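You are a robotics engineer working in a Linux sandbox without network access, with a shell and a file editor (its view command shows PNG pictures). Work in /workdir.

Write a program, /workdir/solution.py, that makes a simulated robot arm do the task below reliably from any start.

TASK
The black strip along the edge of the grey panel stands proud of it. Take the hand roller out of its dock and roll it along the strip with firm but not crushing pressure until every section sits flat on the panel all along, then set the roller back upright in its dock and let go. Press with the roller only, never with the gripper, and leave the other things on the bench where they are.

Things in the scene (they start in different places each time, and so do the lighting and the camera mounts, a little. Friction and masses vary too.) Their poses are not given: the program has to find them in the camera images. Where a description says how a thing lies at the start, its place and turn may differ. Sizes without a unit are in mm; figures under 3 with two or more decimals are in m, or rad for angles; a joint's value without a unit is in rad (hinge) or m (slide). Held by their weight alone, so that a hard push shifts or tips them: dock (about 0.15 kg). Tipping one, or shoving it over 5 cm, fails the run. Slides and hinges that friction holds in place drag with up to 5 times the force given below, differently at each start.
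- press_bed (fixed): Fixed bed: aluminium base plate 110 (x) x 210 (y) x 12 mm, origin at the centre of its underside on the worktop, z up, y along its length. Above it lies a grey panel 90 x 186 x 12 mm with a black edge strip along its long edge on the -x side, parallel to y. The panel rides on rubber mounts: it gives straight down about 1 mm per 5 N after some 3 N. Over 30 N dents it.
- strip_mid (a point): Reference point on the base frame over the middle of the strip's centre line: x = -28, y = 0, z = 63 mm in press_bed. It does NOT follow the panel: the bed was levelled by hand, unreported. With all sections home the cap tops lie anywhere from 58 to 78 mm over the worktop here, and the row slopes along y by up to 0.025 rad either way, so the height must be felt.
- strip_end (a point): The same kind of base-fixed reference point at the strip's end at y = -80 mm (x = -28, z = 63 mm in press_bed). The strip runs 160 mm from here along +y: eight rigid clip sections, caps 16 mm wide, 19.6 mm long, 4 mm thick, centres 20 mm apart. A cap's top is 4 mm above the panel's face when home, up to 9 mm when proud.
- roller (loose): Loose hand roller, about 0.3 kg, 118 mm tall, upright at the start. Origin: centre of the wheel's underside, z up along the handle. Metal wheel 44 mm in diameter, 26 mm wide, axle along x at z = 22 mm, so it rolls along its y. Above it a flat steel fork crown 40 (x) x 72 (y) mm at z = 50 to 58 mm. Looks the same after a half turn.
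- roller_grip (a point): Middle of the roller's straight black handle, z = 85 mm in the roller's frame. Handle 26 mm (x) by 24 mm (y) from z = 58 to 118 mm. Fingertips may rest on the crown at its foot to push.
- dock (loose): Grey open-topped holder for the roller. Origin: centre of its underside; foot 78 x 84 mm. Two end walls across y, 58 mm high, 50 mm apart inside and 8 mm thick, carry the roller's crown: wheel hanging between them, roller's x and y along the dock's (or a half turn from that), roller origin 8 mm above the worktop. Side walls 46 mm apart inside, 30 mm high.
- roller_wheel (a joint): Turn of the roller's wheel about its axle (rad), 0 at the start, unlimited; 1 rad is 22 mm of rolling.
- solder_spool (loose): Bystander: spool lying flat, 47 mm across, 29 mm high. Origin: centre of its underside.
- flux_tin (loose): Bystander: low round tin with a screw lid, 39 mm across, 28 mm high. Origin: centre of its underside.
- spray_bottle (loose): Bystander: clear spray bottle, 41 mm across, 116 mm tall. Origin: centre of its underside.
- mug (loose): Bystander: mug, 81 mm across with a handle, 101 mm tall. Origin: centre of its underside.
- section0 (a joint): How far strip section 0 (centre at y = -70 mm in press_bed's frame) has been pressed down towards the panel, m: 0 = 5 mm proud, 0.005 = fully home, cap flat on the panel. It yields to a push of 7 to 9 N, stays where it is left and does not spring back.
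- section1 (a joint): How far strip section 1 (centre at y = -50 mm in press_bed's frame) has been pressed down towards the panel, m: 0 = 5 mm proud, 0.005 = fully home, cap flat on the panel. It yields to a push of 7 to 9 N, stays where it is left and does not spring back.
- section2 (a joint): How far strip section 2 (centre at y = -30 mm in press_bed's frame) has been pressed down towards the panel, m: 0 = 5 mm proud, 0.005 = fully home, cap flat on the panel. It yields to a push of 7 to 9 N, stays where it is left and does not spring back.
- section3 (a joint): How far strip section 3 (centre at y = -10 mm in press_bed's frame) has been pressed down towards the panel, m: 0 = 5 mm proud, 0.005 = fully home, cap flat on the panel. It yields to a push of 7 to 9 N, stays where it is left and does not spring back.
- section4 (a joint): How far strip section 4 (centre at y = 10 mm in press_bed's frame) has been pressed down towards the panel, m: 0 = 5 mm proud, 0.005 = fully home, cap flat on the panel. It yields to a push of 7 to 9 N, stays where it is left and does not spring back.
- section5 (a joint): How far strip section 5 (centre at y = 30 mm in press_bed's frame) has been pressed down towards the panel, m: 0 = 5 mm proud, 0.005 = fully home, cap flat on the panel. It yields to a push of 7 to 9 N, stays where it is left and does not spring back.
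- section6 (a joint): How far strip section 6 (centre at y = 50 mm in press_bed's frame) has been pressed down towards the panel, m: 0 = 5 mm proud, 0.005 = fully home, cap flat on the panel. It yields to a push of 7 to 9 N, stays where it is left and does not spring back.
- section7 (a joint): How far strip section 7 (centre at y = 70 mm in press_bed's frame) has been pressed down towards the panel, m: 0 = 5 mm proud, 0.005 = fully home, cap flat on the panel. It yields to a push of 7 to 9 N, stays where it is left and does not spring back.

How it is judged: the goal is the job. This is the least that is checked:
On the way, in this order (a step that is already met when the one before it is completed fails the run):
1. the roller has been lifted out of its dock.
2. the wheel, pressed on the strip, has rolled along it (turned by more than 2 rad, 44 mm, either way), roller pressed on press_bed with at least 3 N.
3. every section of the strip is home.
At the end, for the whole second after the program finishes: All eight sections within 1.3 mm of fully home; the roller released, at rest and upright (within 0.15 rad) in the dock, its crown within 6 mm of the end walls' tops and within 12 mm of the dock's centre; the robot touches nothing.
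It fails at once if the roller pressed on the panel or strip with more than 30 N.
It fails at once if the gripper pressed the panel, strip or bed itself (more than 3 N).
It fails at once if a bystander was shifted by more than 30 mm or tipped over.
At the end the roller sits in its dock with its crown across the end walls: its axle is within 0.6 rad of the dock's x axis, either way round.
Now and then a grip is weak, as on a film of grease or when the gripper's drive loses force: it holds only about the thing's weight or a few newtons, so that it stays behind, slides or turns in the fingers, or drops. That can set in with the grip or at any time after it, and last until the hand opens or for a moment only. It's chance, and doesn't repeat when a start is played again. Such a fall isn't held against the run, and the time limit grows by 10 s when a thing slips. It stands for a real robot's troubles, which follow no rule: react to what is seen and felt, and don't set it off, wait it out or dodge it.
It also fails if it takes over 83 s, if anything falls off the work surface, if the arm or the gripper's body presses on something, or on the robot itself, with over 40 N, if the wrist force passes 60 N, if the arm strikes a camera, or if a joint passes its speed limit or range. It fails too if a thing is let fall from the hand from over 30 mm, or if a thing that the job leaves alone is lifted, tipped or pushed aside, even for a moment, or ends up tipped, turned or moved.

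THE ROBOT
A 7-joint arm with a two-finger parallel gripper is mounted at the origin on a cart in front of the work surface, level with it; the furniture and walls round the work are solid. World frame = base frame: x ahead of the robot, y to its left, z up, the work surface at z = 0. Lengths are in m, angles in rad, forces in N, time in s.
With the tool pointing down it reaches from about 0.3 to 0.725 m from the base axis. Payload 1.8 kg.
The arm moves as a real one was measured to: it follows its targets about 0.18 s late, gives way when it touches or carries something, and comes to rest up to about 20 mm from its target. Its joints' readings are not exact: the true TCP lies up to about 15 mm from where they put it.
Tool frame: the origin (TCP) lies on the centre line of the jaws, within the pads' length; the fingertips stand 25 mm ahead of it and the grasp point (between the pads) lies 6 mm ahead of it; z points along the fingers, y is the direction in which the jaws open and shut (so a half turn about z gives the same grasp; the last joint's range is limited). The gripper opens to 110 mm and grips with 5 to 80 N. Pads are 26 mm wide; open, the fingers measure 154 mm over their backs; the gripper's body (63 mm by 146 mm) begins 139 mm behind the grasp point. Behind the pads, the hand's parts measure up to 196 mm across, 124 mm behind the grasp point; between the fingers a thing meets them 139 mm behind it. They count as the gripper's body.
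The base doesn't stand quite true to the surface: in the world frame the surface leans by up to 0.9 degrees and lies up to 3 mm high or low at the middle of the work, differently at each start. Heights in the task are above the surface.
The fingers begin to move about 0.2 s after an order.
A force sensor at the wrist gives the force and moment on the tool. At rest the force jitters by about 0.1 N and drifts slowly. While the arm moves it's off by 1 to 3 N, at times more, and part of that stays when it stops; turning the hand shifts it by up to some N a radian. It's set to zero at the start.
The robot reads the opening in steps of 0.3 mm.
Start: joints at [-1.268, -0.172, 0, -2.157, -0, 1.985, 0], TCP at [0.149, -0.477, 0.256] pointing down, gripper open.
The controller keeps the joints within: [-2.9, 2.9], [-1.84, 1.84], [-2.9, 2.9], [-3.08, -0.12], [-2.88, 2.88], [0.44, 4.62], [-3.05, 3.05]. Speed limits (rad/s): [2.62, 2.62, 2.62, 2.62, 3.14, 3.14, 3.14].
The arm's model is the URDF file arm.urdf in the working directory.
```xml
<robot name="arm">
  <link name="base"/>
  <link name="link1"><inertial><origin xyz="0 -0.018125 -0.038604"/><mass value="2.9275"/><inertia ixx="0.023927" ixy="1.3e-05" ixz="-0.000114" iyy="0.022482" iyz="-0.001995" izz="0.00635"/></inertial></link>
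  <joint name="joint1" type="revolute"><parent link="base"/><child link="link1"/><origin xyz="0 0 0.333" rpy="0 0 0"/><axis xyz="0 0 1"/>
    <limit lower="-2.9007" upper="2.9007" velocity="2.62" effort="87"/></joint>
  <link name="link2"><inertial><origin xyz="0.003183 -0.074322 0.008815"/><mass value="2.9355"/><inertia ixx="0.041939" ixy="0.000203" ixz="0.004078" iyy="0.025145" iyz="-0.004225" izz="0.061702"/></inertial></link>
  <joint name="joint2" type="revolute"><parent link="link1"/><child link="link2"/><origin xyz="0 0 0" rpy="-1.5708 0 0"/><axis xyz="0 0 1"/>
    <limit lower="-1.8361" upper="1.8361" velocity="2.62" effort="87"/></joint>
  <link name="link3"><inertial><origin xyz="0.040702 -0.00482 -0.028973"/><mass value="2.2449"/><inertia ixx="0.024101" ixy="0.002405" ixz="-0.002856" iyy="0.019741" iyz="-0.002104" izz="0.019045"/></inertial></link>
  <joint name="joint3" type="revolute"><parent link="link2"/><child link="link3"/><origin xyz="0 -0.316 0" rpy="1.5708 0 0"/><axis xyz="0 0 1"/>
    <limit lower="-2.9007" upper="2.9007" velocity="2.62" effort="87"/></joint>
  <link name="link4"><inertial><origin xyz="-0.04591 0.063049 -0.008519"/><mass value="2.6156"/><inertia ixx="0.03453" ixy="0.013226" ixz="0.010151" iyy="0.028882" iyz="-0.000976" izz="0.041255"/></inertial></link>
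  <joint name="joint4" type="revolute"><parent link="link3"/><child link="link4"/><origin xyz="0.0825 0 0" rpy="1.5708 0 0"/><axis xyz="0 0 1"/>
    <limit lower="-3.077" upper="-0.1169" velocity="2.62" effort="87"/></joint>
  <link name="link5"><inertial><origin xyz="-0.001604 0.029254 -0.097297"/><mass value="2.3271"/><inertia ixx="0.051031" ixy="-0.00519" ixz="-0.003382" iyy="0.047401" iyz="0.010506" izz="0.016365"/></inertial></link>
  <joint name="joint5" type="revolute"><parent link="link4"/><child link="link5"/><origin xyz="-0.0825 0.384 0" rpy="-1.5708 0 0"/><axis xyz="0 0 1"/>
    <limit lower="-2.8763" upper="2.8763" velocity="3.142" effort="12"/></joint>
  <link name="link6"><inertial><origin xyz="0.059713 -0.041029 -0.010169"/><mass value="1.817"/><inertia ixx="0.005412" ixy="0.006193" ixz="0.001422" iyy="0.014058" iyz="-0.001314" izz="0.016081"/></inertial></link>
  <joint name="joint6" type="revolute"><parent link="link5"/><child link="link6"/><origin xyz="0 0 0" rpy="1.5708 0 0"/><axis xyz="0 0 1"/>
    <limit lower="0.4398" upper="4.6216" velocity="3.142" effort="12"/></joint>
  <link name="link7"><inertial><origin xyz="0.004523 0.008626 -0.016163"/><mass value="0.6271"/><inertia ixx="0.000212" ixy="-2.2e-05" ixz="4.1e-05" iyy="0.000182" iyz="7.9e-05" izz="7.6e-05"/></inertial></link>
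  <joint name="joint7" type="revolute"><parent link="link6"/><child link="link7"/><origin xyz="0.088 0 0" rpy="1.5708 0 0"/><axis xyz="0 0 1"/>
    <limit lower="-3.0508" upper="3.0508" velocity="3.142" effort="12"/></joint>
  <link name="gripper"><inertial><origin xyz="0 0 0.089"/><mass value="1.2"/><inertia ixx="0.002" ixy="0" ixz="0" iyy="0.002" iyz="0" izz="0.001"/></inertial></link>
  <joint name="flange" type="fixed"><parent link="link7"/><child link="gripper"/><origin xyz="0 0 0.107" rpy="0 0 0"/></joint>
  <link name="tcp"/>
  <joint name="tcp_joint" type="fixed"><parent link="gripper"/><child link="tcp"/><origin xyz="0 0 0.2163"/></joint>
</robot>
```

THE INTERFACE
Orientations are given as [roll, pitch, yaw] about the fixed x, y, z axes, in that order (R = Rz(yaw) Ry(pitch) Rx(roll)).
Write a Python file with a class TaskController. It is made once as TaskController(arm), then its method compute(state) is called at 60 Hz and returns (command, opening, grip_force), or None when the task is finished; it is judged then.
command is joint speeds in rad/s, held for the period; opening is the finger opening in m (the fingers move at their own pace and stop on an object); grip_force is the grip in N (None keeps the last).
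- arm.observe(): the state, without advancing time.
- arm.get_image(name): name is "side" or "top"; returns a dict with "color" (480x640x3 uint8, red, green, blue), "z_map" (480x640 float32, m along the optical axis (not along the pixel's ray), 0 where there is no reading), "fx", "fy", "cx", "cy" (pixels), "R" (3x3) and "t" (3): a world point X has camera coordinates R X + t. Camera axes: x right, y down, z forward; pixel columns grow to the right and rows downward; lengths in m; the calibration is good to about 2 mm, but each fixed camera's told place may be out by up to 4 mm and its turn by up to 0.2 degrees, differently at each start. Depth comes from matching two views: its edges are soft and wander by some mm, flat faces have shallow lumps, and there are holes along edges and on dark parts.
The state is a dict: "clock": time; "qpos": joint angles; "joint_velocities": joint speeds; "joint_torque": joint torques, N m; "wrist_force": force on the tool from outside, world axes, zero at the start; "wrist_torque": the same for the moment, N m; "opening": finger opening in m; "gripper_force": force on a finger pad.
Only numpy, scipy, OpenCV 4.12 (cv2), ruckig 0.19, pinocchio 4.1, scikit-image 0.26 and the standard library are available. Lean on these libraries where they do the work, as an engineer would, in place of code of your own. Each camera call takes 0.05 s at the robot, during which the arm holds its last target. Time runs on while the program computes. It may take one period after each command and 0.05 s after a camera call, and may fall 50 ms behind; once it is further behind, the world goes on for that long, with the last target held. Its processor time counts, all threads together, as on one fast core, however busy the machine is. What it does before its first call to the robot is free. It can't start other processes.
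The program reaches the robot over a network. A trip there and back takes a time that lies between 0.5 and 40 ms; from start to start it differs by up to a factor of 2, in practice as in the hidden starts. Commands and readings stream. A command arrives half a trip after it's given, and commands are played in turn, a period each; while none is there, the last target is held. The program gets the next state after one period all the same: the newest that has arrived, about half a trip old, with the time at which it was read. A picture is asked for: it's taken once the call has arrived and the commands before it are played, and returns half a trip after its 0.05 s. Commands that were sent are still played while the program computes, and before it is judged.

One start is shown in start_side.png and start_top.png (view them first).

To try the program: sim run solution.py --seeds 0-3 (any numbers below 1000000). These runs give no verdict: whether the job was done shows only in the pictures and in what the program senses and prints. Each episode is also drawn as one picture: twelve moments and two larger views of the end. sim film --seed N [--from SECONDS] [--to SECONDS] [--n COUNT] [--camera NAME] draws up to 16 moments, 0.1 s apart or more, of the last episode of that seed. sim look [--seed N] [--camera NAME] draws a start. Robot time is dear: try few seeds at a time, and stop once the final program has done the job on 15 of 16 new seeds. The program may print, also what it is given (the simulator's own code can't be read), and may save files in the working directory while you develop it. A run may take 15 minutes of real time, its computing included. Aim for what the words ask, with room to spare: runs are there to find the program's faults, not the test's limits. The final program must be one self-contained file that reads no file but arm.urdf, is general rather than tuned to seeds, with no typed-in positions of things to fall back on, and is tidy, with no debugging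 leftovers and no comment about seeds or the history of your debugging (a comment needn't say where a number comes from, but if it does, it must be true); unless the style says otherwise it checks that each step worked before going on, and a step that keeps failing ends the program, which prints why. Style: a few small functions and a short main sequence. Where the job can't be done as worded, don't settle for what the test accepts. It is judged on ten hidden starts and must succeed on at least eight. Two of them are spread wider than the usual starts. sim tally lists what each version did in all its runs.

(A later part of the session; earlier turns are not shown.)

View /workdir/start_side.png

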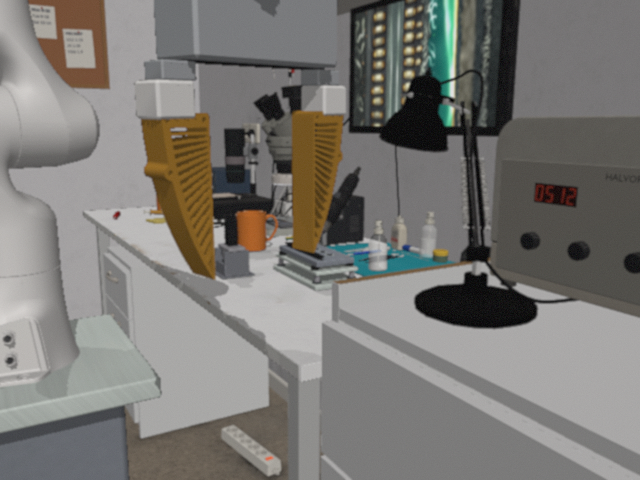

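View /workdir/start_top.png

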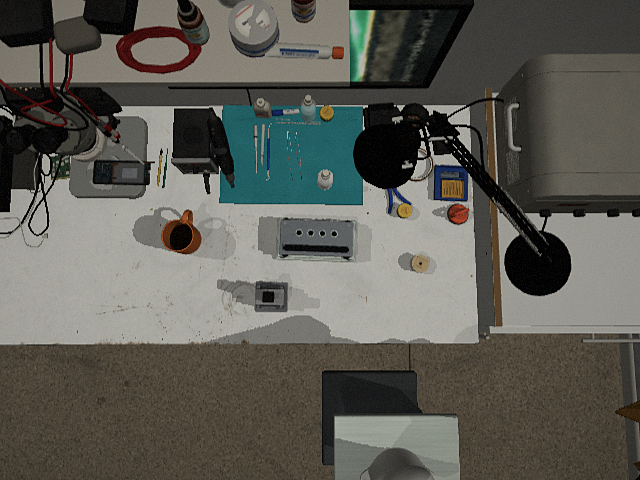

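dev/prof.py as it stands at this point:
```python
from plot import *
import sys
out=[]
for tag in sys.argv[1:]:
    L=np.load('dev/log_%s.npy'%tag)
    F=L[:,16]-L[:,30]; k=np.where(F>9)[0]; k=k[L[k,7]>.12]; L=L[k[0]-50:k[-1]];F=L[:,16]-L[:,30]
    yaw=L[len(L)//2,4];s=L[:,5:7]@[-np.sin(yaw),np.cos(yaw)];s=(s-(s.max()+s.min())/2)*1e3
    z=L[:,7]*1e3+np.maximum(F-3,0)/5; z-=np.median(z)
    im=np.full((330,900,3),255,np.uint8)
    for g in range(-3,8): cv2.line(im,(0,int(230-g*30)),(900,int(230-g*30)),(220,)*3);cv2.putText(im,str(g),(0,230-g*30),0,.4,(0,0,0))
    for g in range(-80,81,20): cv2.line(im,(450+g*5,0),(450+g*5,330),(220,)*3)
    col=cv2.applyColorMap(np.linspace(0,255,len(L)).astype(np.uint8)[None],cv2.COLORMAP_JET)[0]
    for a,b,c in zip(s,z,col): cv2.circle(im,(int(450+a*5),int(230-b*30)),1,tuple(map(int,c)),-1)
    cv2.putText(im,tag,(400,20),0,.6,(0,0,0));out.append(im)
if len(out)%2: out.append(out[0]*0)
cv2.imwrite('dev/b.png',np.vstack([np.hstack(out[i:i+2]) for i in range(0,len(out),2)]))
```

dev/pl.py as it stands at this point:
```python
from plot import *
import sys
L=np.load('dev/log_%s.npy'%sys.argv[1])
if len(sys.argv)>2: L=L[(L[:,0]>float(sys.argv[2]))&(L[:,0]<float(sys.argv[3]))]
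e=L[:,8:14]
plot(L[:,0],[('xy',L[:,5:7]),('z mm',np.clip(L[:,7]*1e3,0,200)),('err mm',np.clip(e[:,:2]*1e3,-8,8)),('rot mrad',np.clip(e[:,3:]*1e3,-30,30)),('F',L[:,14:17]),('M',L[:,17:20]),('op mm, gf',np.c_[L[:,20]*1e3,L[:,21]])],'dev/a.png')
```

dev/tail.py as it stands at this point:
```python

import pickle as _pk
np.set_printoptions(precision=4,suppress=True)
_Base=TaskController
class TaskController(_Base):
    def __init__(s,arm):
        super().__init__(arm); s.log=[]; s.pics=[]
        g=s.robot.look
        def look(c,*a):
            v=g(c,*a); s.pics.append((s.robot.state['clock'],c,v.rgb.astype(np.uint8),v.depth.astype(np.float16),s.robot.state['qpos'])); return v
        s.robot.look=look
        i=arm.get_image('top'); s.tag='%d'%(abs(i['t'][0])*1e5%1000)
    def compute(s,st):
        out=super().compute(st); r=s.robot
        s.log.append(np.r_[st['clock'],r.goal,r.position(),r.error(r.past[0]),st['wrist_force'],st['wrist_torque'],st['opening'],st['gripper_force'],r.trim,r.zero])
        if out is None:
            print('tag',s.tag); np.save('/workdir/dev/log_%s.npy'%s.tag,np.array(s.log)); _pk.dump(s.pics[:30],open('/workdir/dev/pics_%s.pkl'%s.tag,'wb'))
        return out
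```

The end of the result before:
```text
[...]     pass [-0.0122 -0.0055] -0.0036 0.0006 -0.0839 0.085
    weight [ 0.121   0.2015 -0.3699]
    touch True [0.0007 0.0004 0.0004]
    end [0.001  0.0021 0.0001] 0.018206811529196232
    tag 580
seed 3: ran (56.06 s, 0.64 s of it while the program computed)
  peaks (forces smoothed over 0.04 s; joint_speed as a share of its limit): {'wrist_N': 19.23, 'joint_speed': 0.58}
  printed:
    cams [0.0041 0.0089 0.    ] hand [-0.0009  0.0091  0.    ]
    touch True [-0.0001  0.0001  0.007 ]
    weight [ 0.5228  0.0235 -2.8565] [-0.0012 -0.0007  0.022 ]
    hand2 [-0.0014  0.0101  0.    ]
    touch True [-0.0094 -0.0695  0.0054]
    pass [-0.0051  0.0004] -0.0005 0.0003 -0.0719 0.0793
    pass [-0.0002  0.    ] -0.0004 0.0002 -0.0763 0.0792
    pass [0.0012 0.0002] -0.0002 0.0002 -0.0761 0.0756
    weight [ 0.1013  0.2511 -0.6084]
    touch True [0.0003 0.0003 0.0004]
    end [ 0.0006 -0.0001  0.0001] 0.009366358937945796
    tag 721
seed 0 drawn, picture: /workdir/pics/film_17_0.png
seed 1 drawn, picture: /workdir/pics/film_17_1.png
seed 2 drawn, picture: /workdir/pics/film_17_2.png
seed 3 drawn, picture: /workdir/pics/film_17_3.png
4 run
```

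```bash
cd /workdir; python dev/prof.py 843 196 580 721; python dev/pl.py 196; cat > dev/sp.py <<'E'
import pickle,sys,cv2,numpy as np
rows=[]
for tag in sys.argv[1:]:
    P=[p for p in pickle.load(open('dev/pics_%s.pkl'%tag,'rb')) if p[1]=='side'][:6]
    r=[]
    for p in P:
        im=cv2.resize(p[2][170:320,200:390,::-1],None,fx=2.4,fy=2.4,interpolation=cv2.INTER_CUBIC);cv2.putText(im,'%s %.1f'%(tag,p[0]),(5,15),0,.5,(0,255,255));r.append(im)
    rows.append(np.hstack((r+[r[0]*0]*6)[:4]))
cv2.imwrite('dev/c.png',np.vstack(rows))
E
python dev/sp.py 843 196 580 721
```

View /workdir/dev/b.png

View /workdir/dev/a.png

View /workdir/dev/c.png

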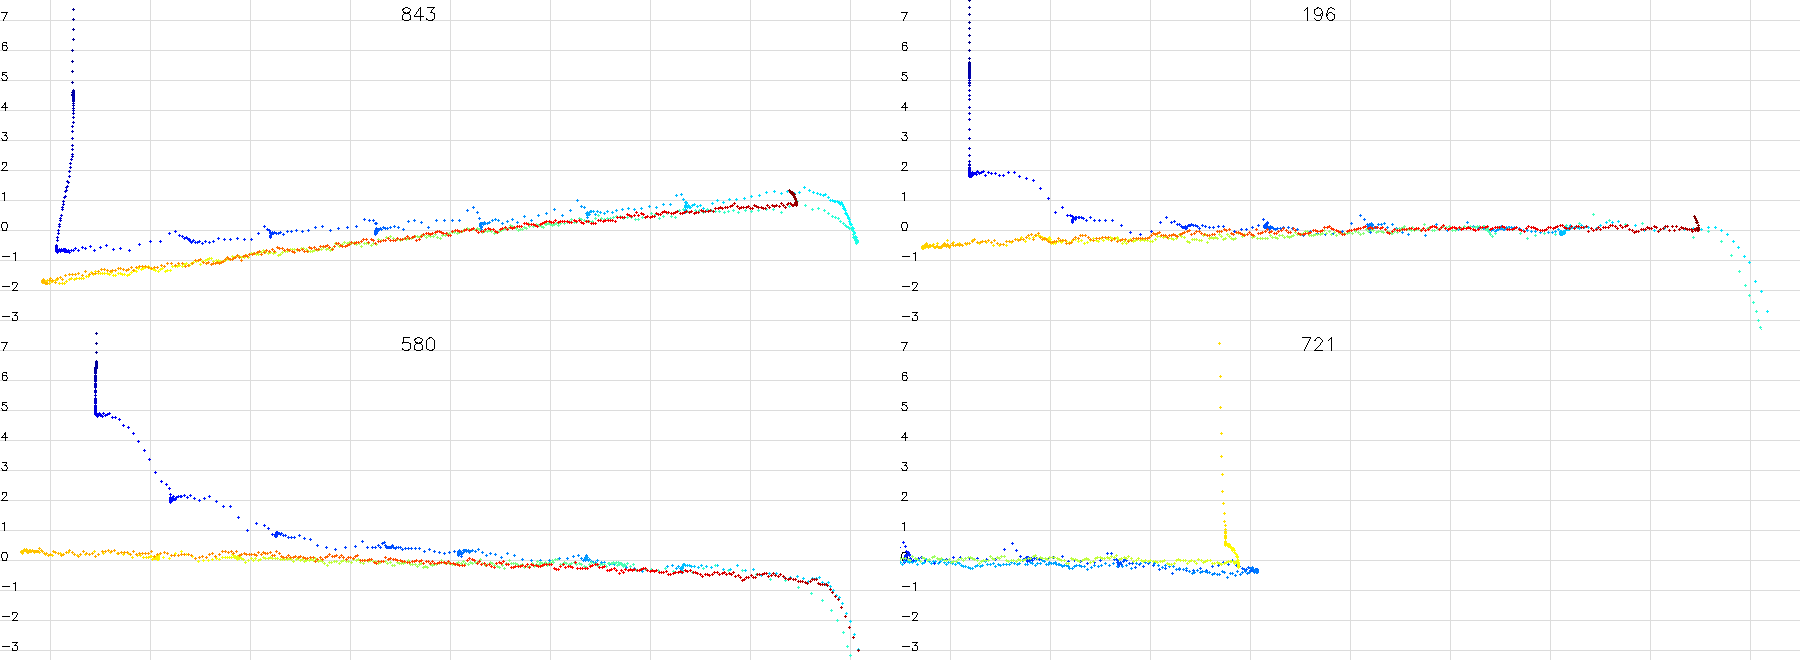

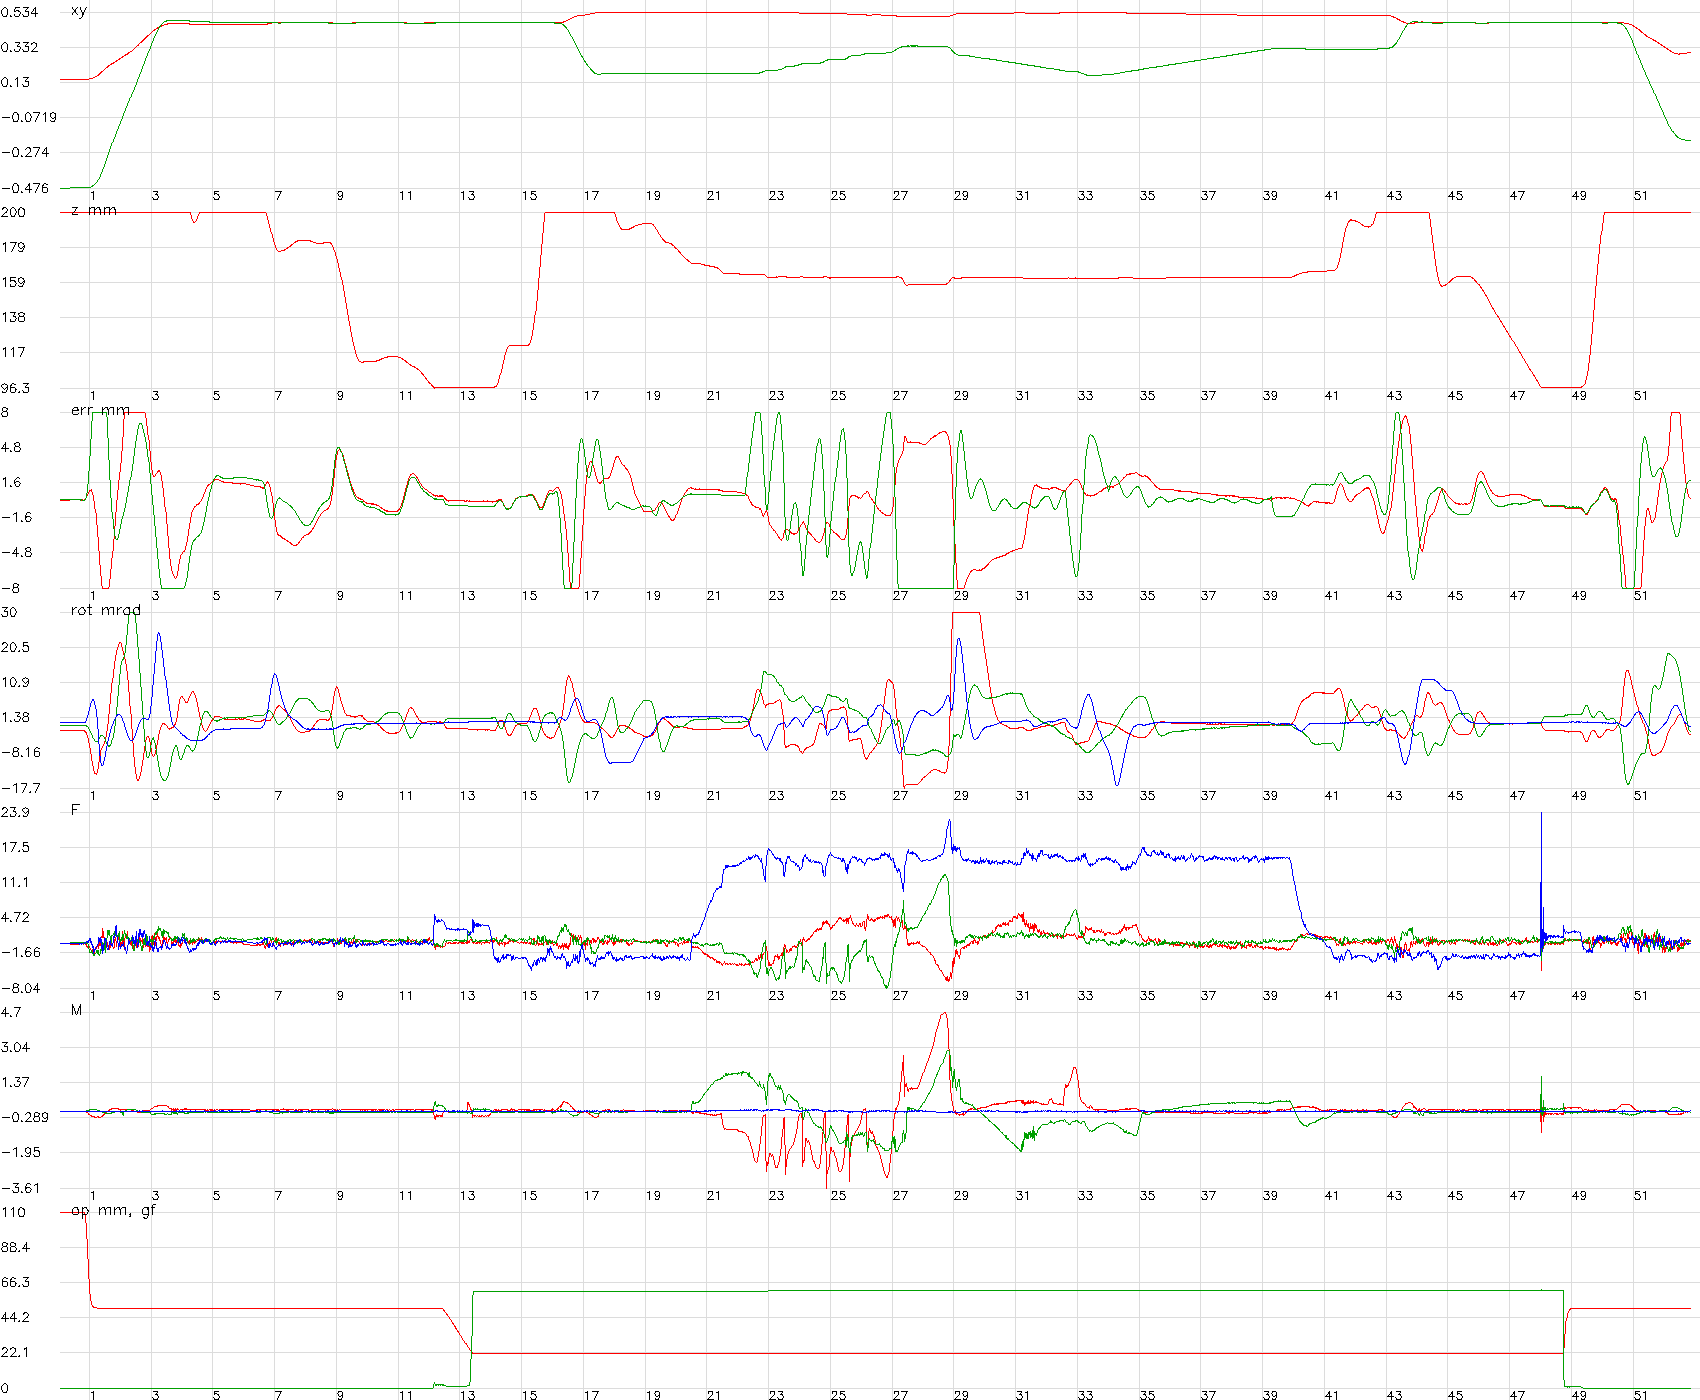

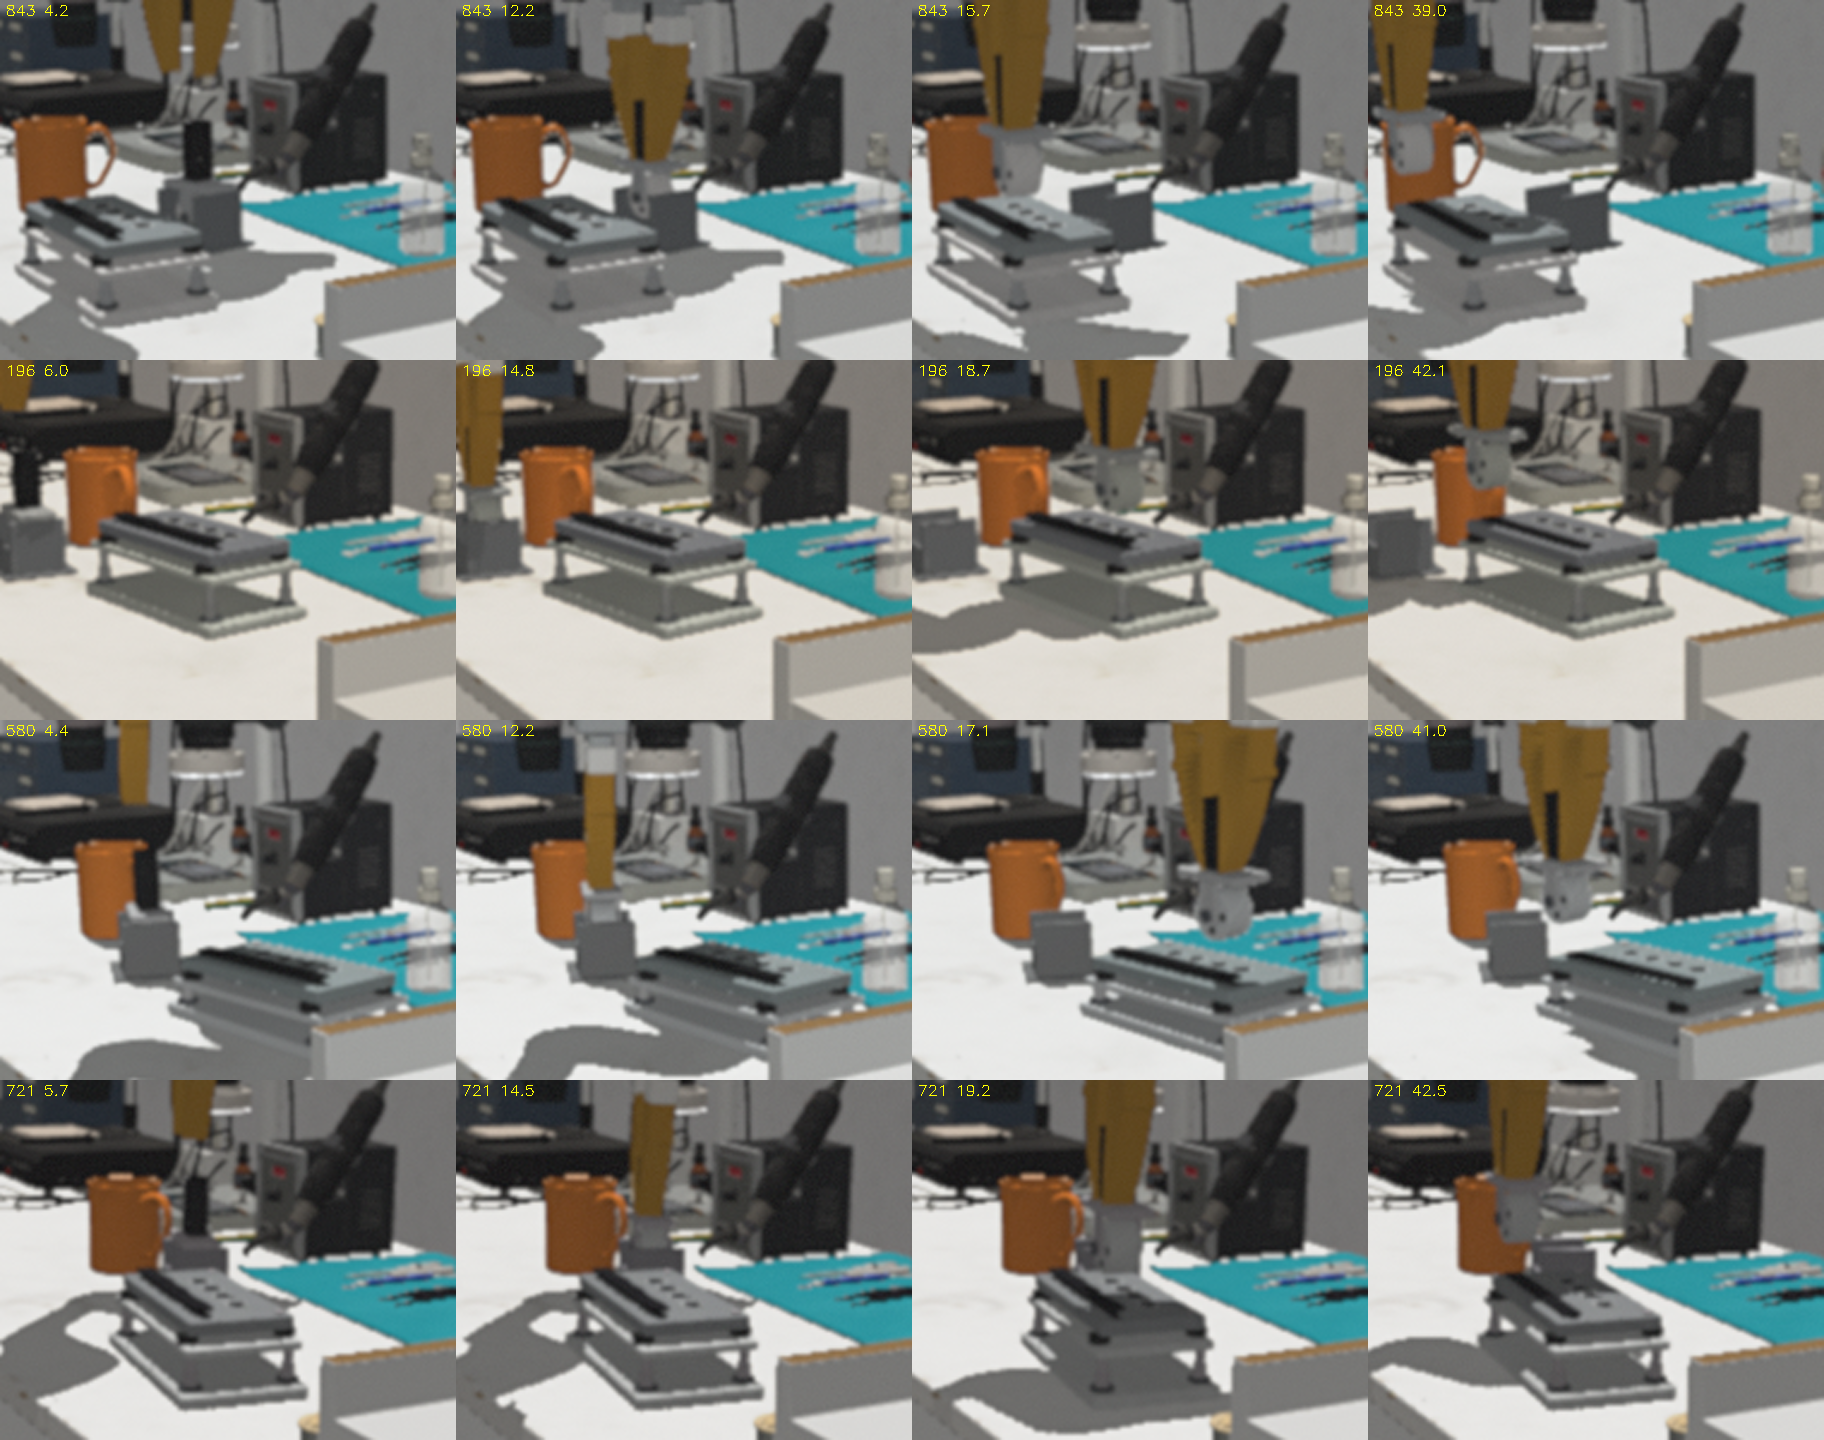

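```bash
cd /workdir; cat > dev/fz.py <<'E'
import numpy as np,sys
for tag in sys.argv[1:]:
    L=np.load('dev/log_%s.npy'%tag);F=L[:,16]-L[:,30]; k=np.where((F>6)&(L[:,7]>.12))[0][0]
    z=L[:,7]*1e3
    print(tag,' '.join('%.0f:%.1f'%(F[i],z[i]-z[k-25]+max(F[i]-3,0)/5) for i in range(k-25,k+90,5)))
E
python dev/fz.py 366 843 196 580 721; python dev/pl.py 580 17 36
```

View /workdir/dev/a.png

```text
366 0:0.0 4:-1.5 5:-1.4 4:-1.5 5:-1.5 6:-1.6 7:-1.8 9:-1.7 10:-1.8 11:-1.9 12:-2.2 12:-2.8 14:-3.2 15:-3.4 15:-3.4 16:-3.5 17:-3.7 17:-3.9 18:-4.0 17:-4.1 18:-4.1 18:-4.1 18:-4.1
843 -1:0.0 -0:-1.7 4:-2.5 4:-2.4 5:-2.4 6:-2.4 8:-2.4 10:-2.5 11:-2.6 12:-2.7 12:-3.0 13:-3.8 14:-4.6 14:-5.3 15:-5.7 15:-6.2 16:-6.7 16:-7.3 17:-7.6 17:-7.6 17:-7.6 17:-7.6 17:-7.7
196 -0:0.0 2:-1.2 4:-1.2 4:-1.2 5:-1.2 6:-1.2 7:-1.4 8:-1.4 10:-1.5 11:-1.6 12:-1.7 13:-2.0 13:-3.0 14:-4.4 16:-4.7 16:-4.7 17:-4.7 17:-4.6 17:-4.6 17:-4.7 17:-4.7 17:-4.7 18:-4.8
580 -1:0.0 3:-1.7 4:-1.6 4:-1.6 5:-1.7 6:-1.7 7:-1.9 8:-2.0 9:-2.0 10:-2.1 11:-2.3 12:-2.3 13:-2.5 14:-2.5 14:-2.7 15:-2.8 16:-2.9 16:-3.0 17:-3.1 17:-3.3 17:-3.3 17:-3.4 17:-3.4
721 -0:0.0 -0:-1.6 4:-2.1 5:-2.0 5:-2.1 6:-2.1 8:-2.2 9:-2.4 11:-2.3 12:-2.4 12:-2.8 12:-3.7 12:-5.1 15:-5.7 16:-5.8 16:-5.7 16:-5.9 17:-6.0 17:-6.3 17:-6.5 17:-6.7 17:-7.0 17:-7.0
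```

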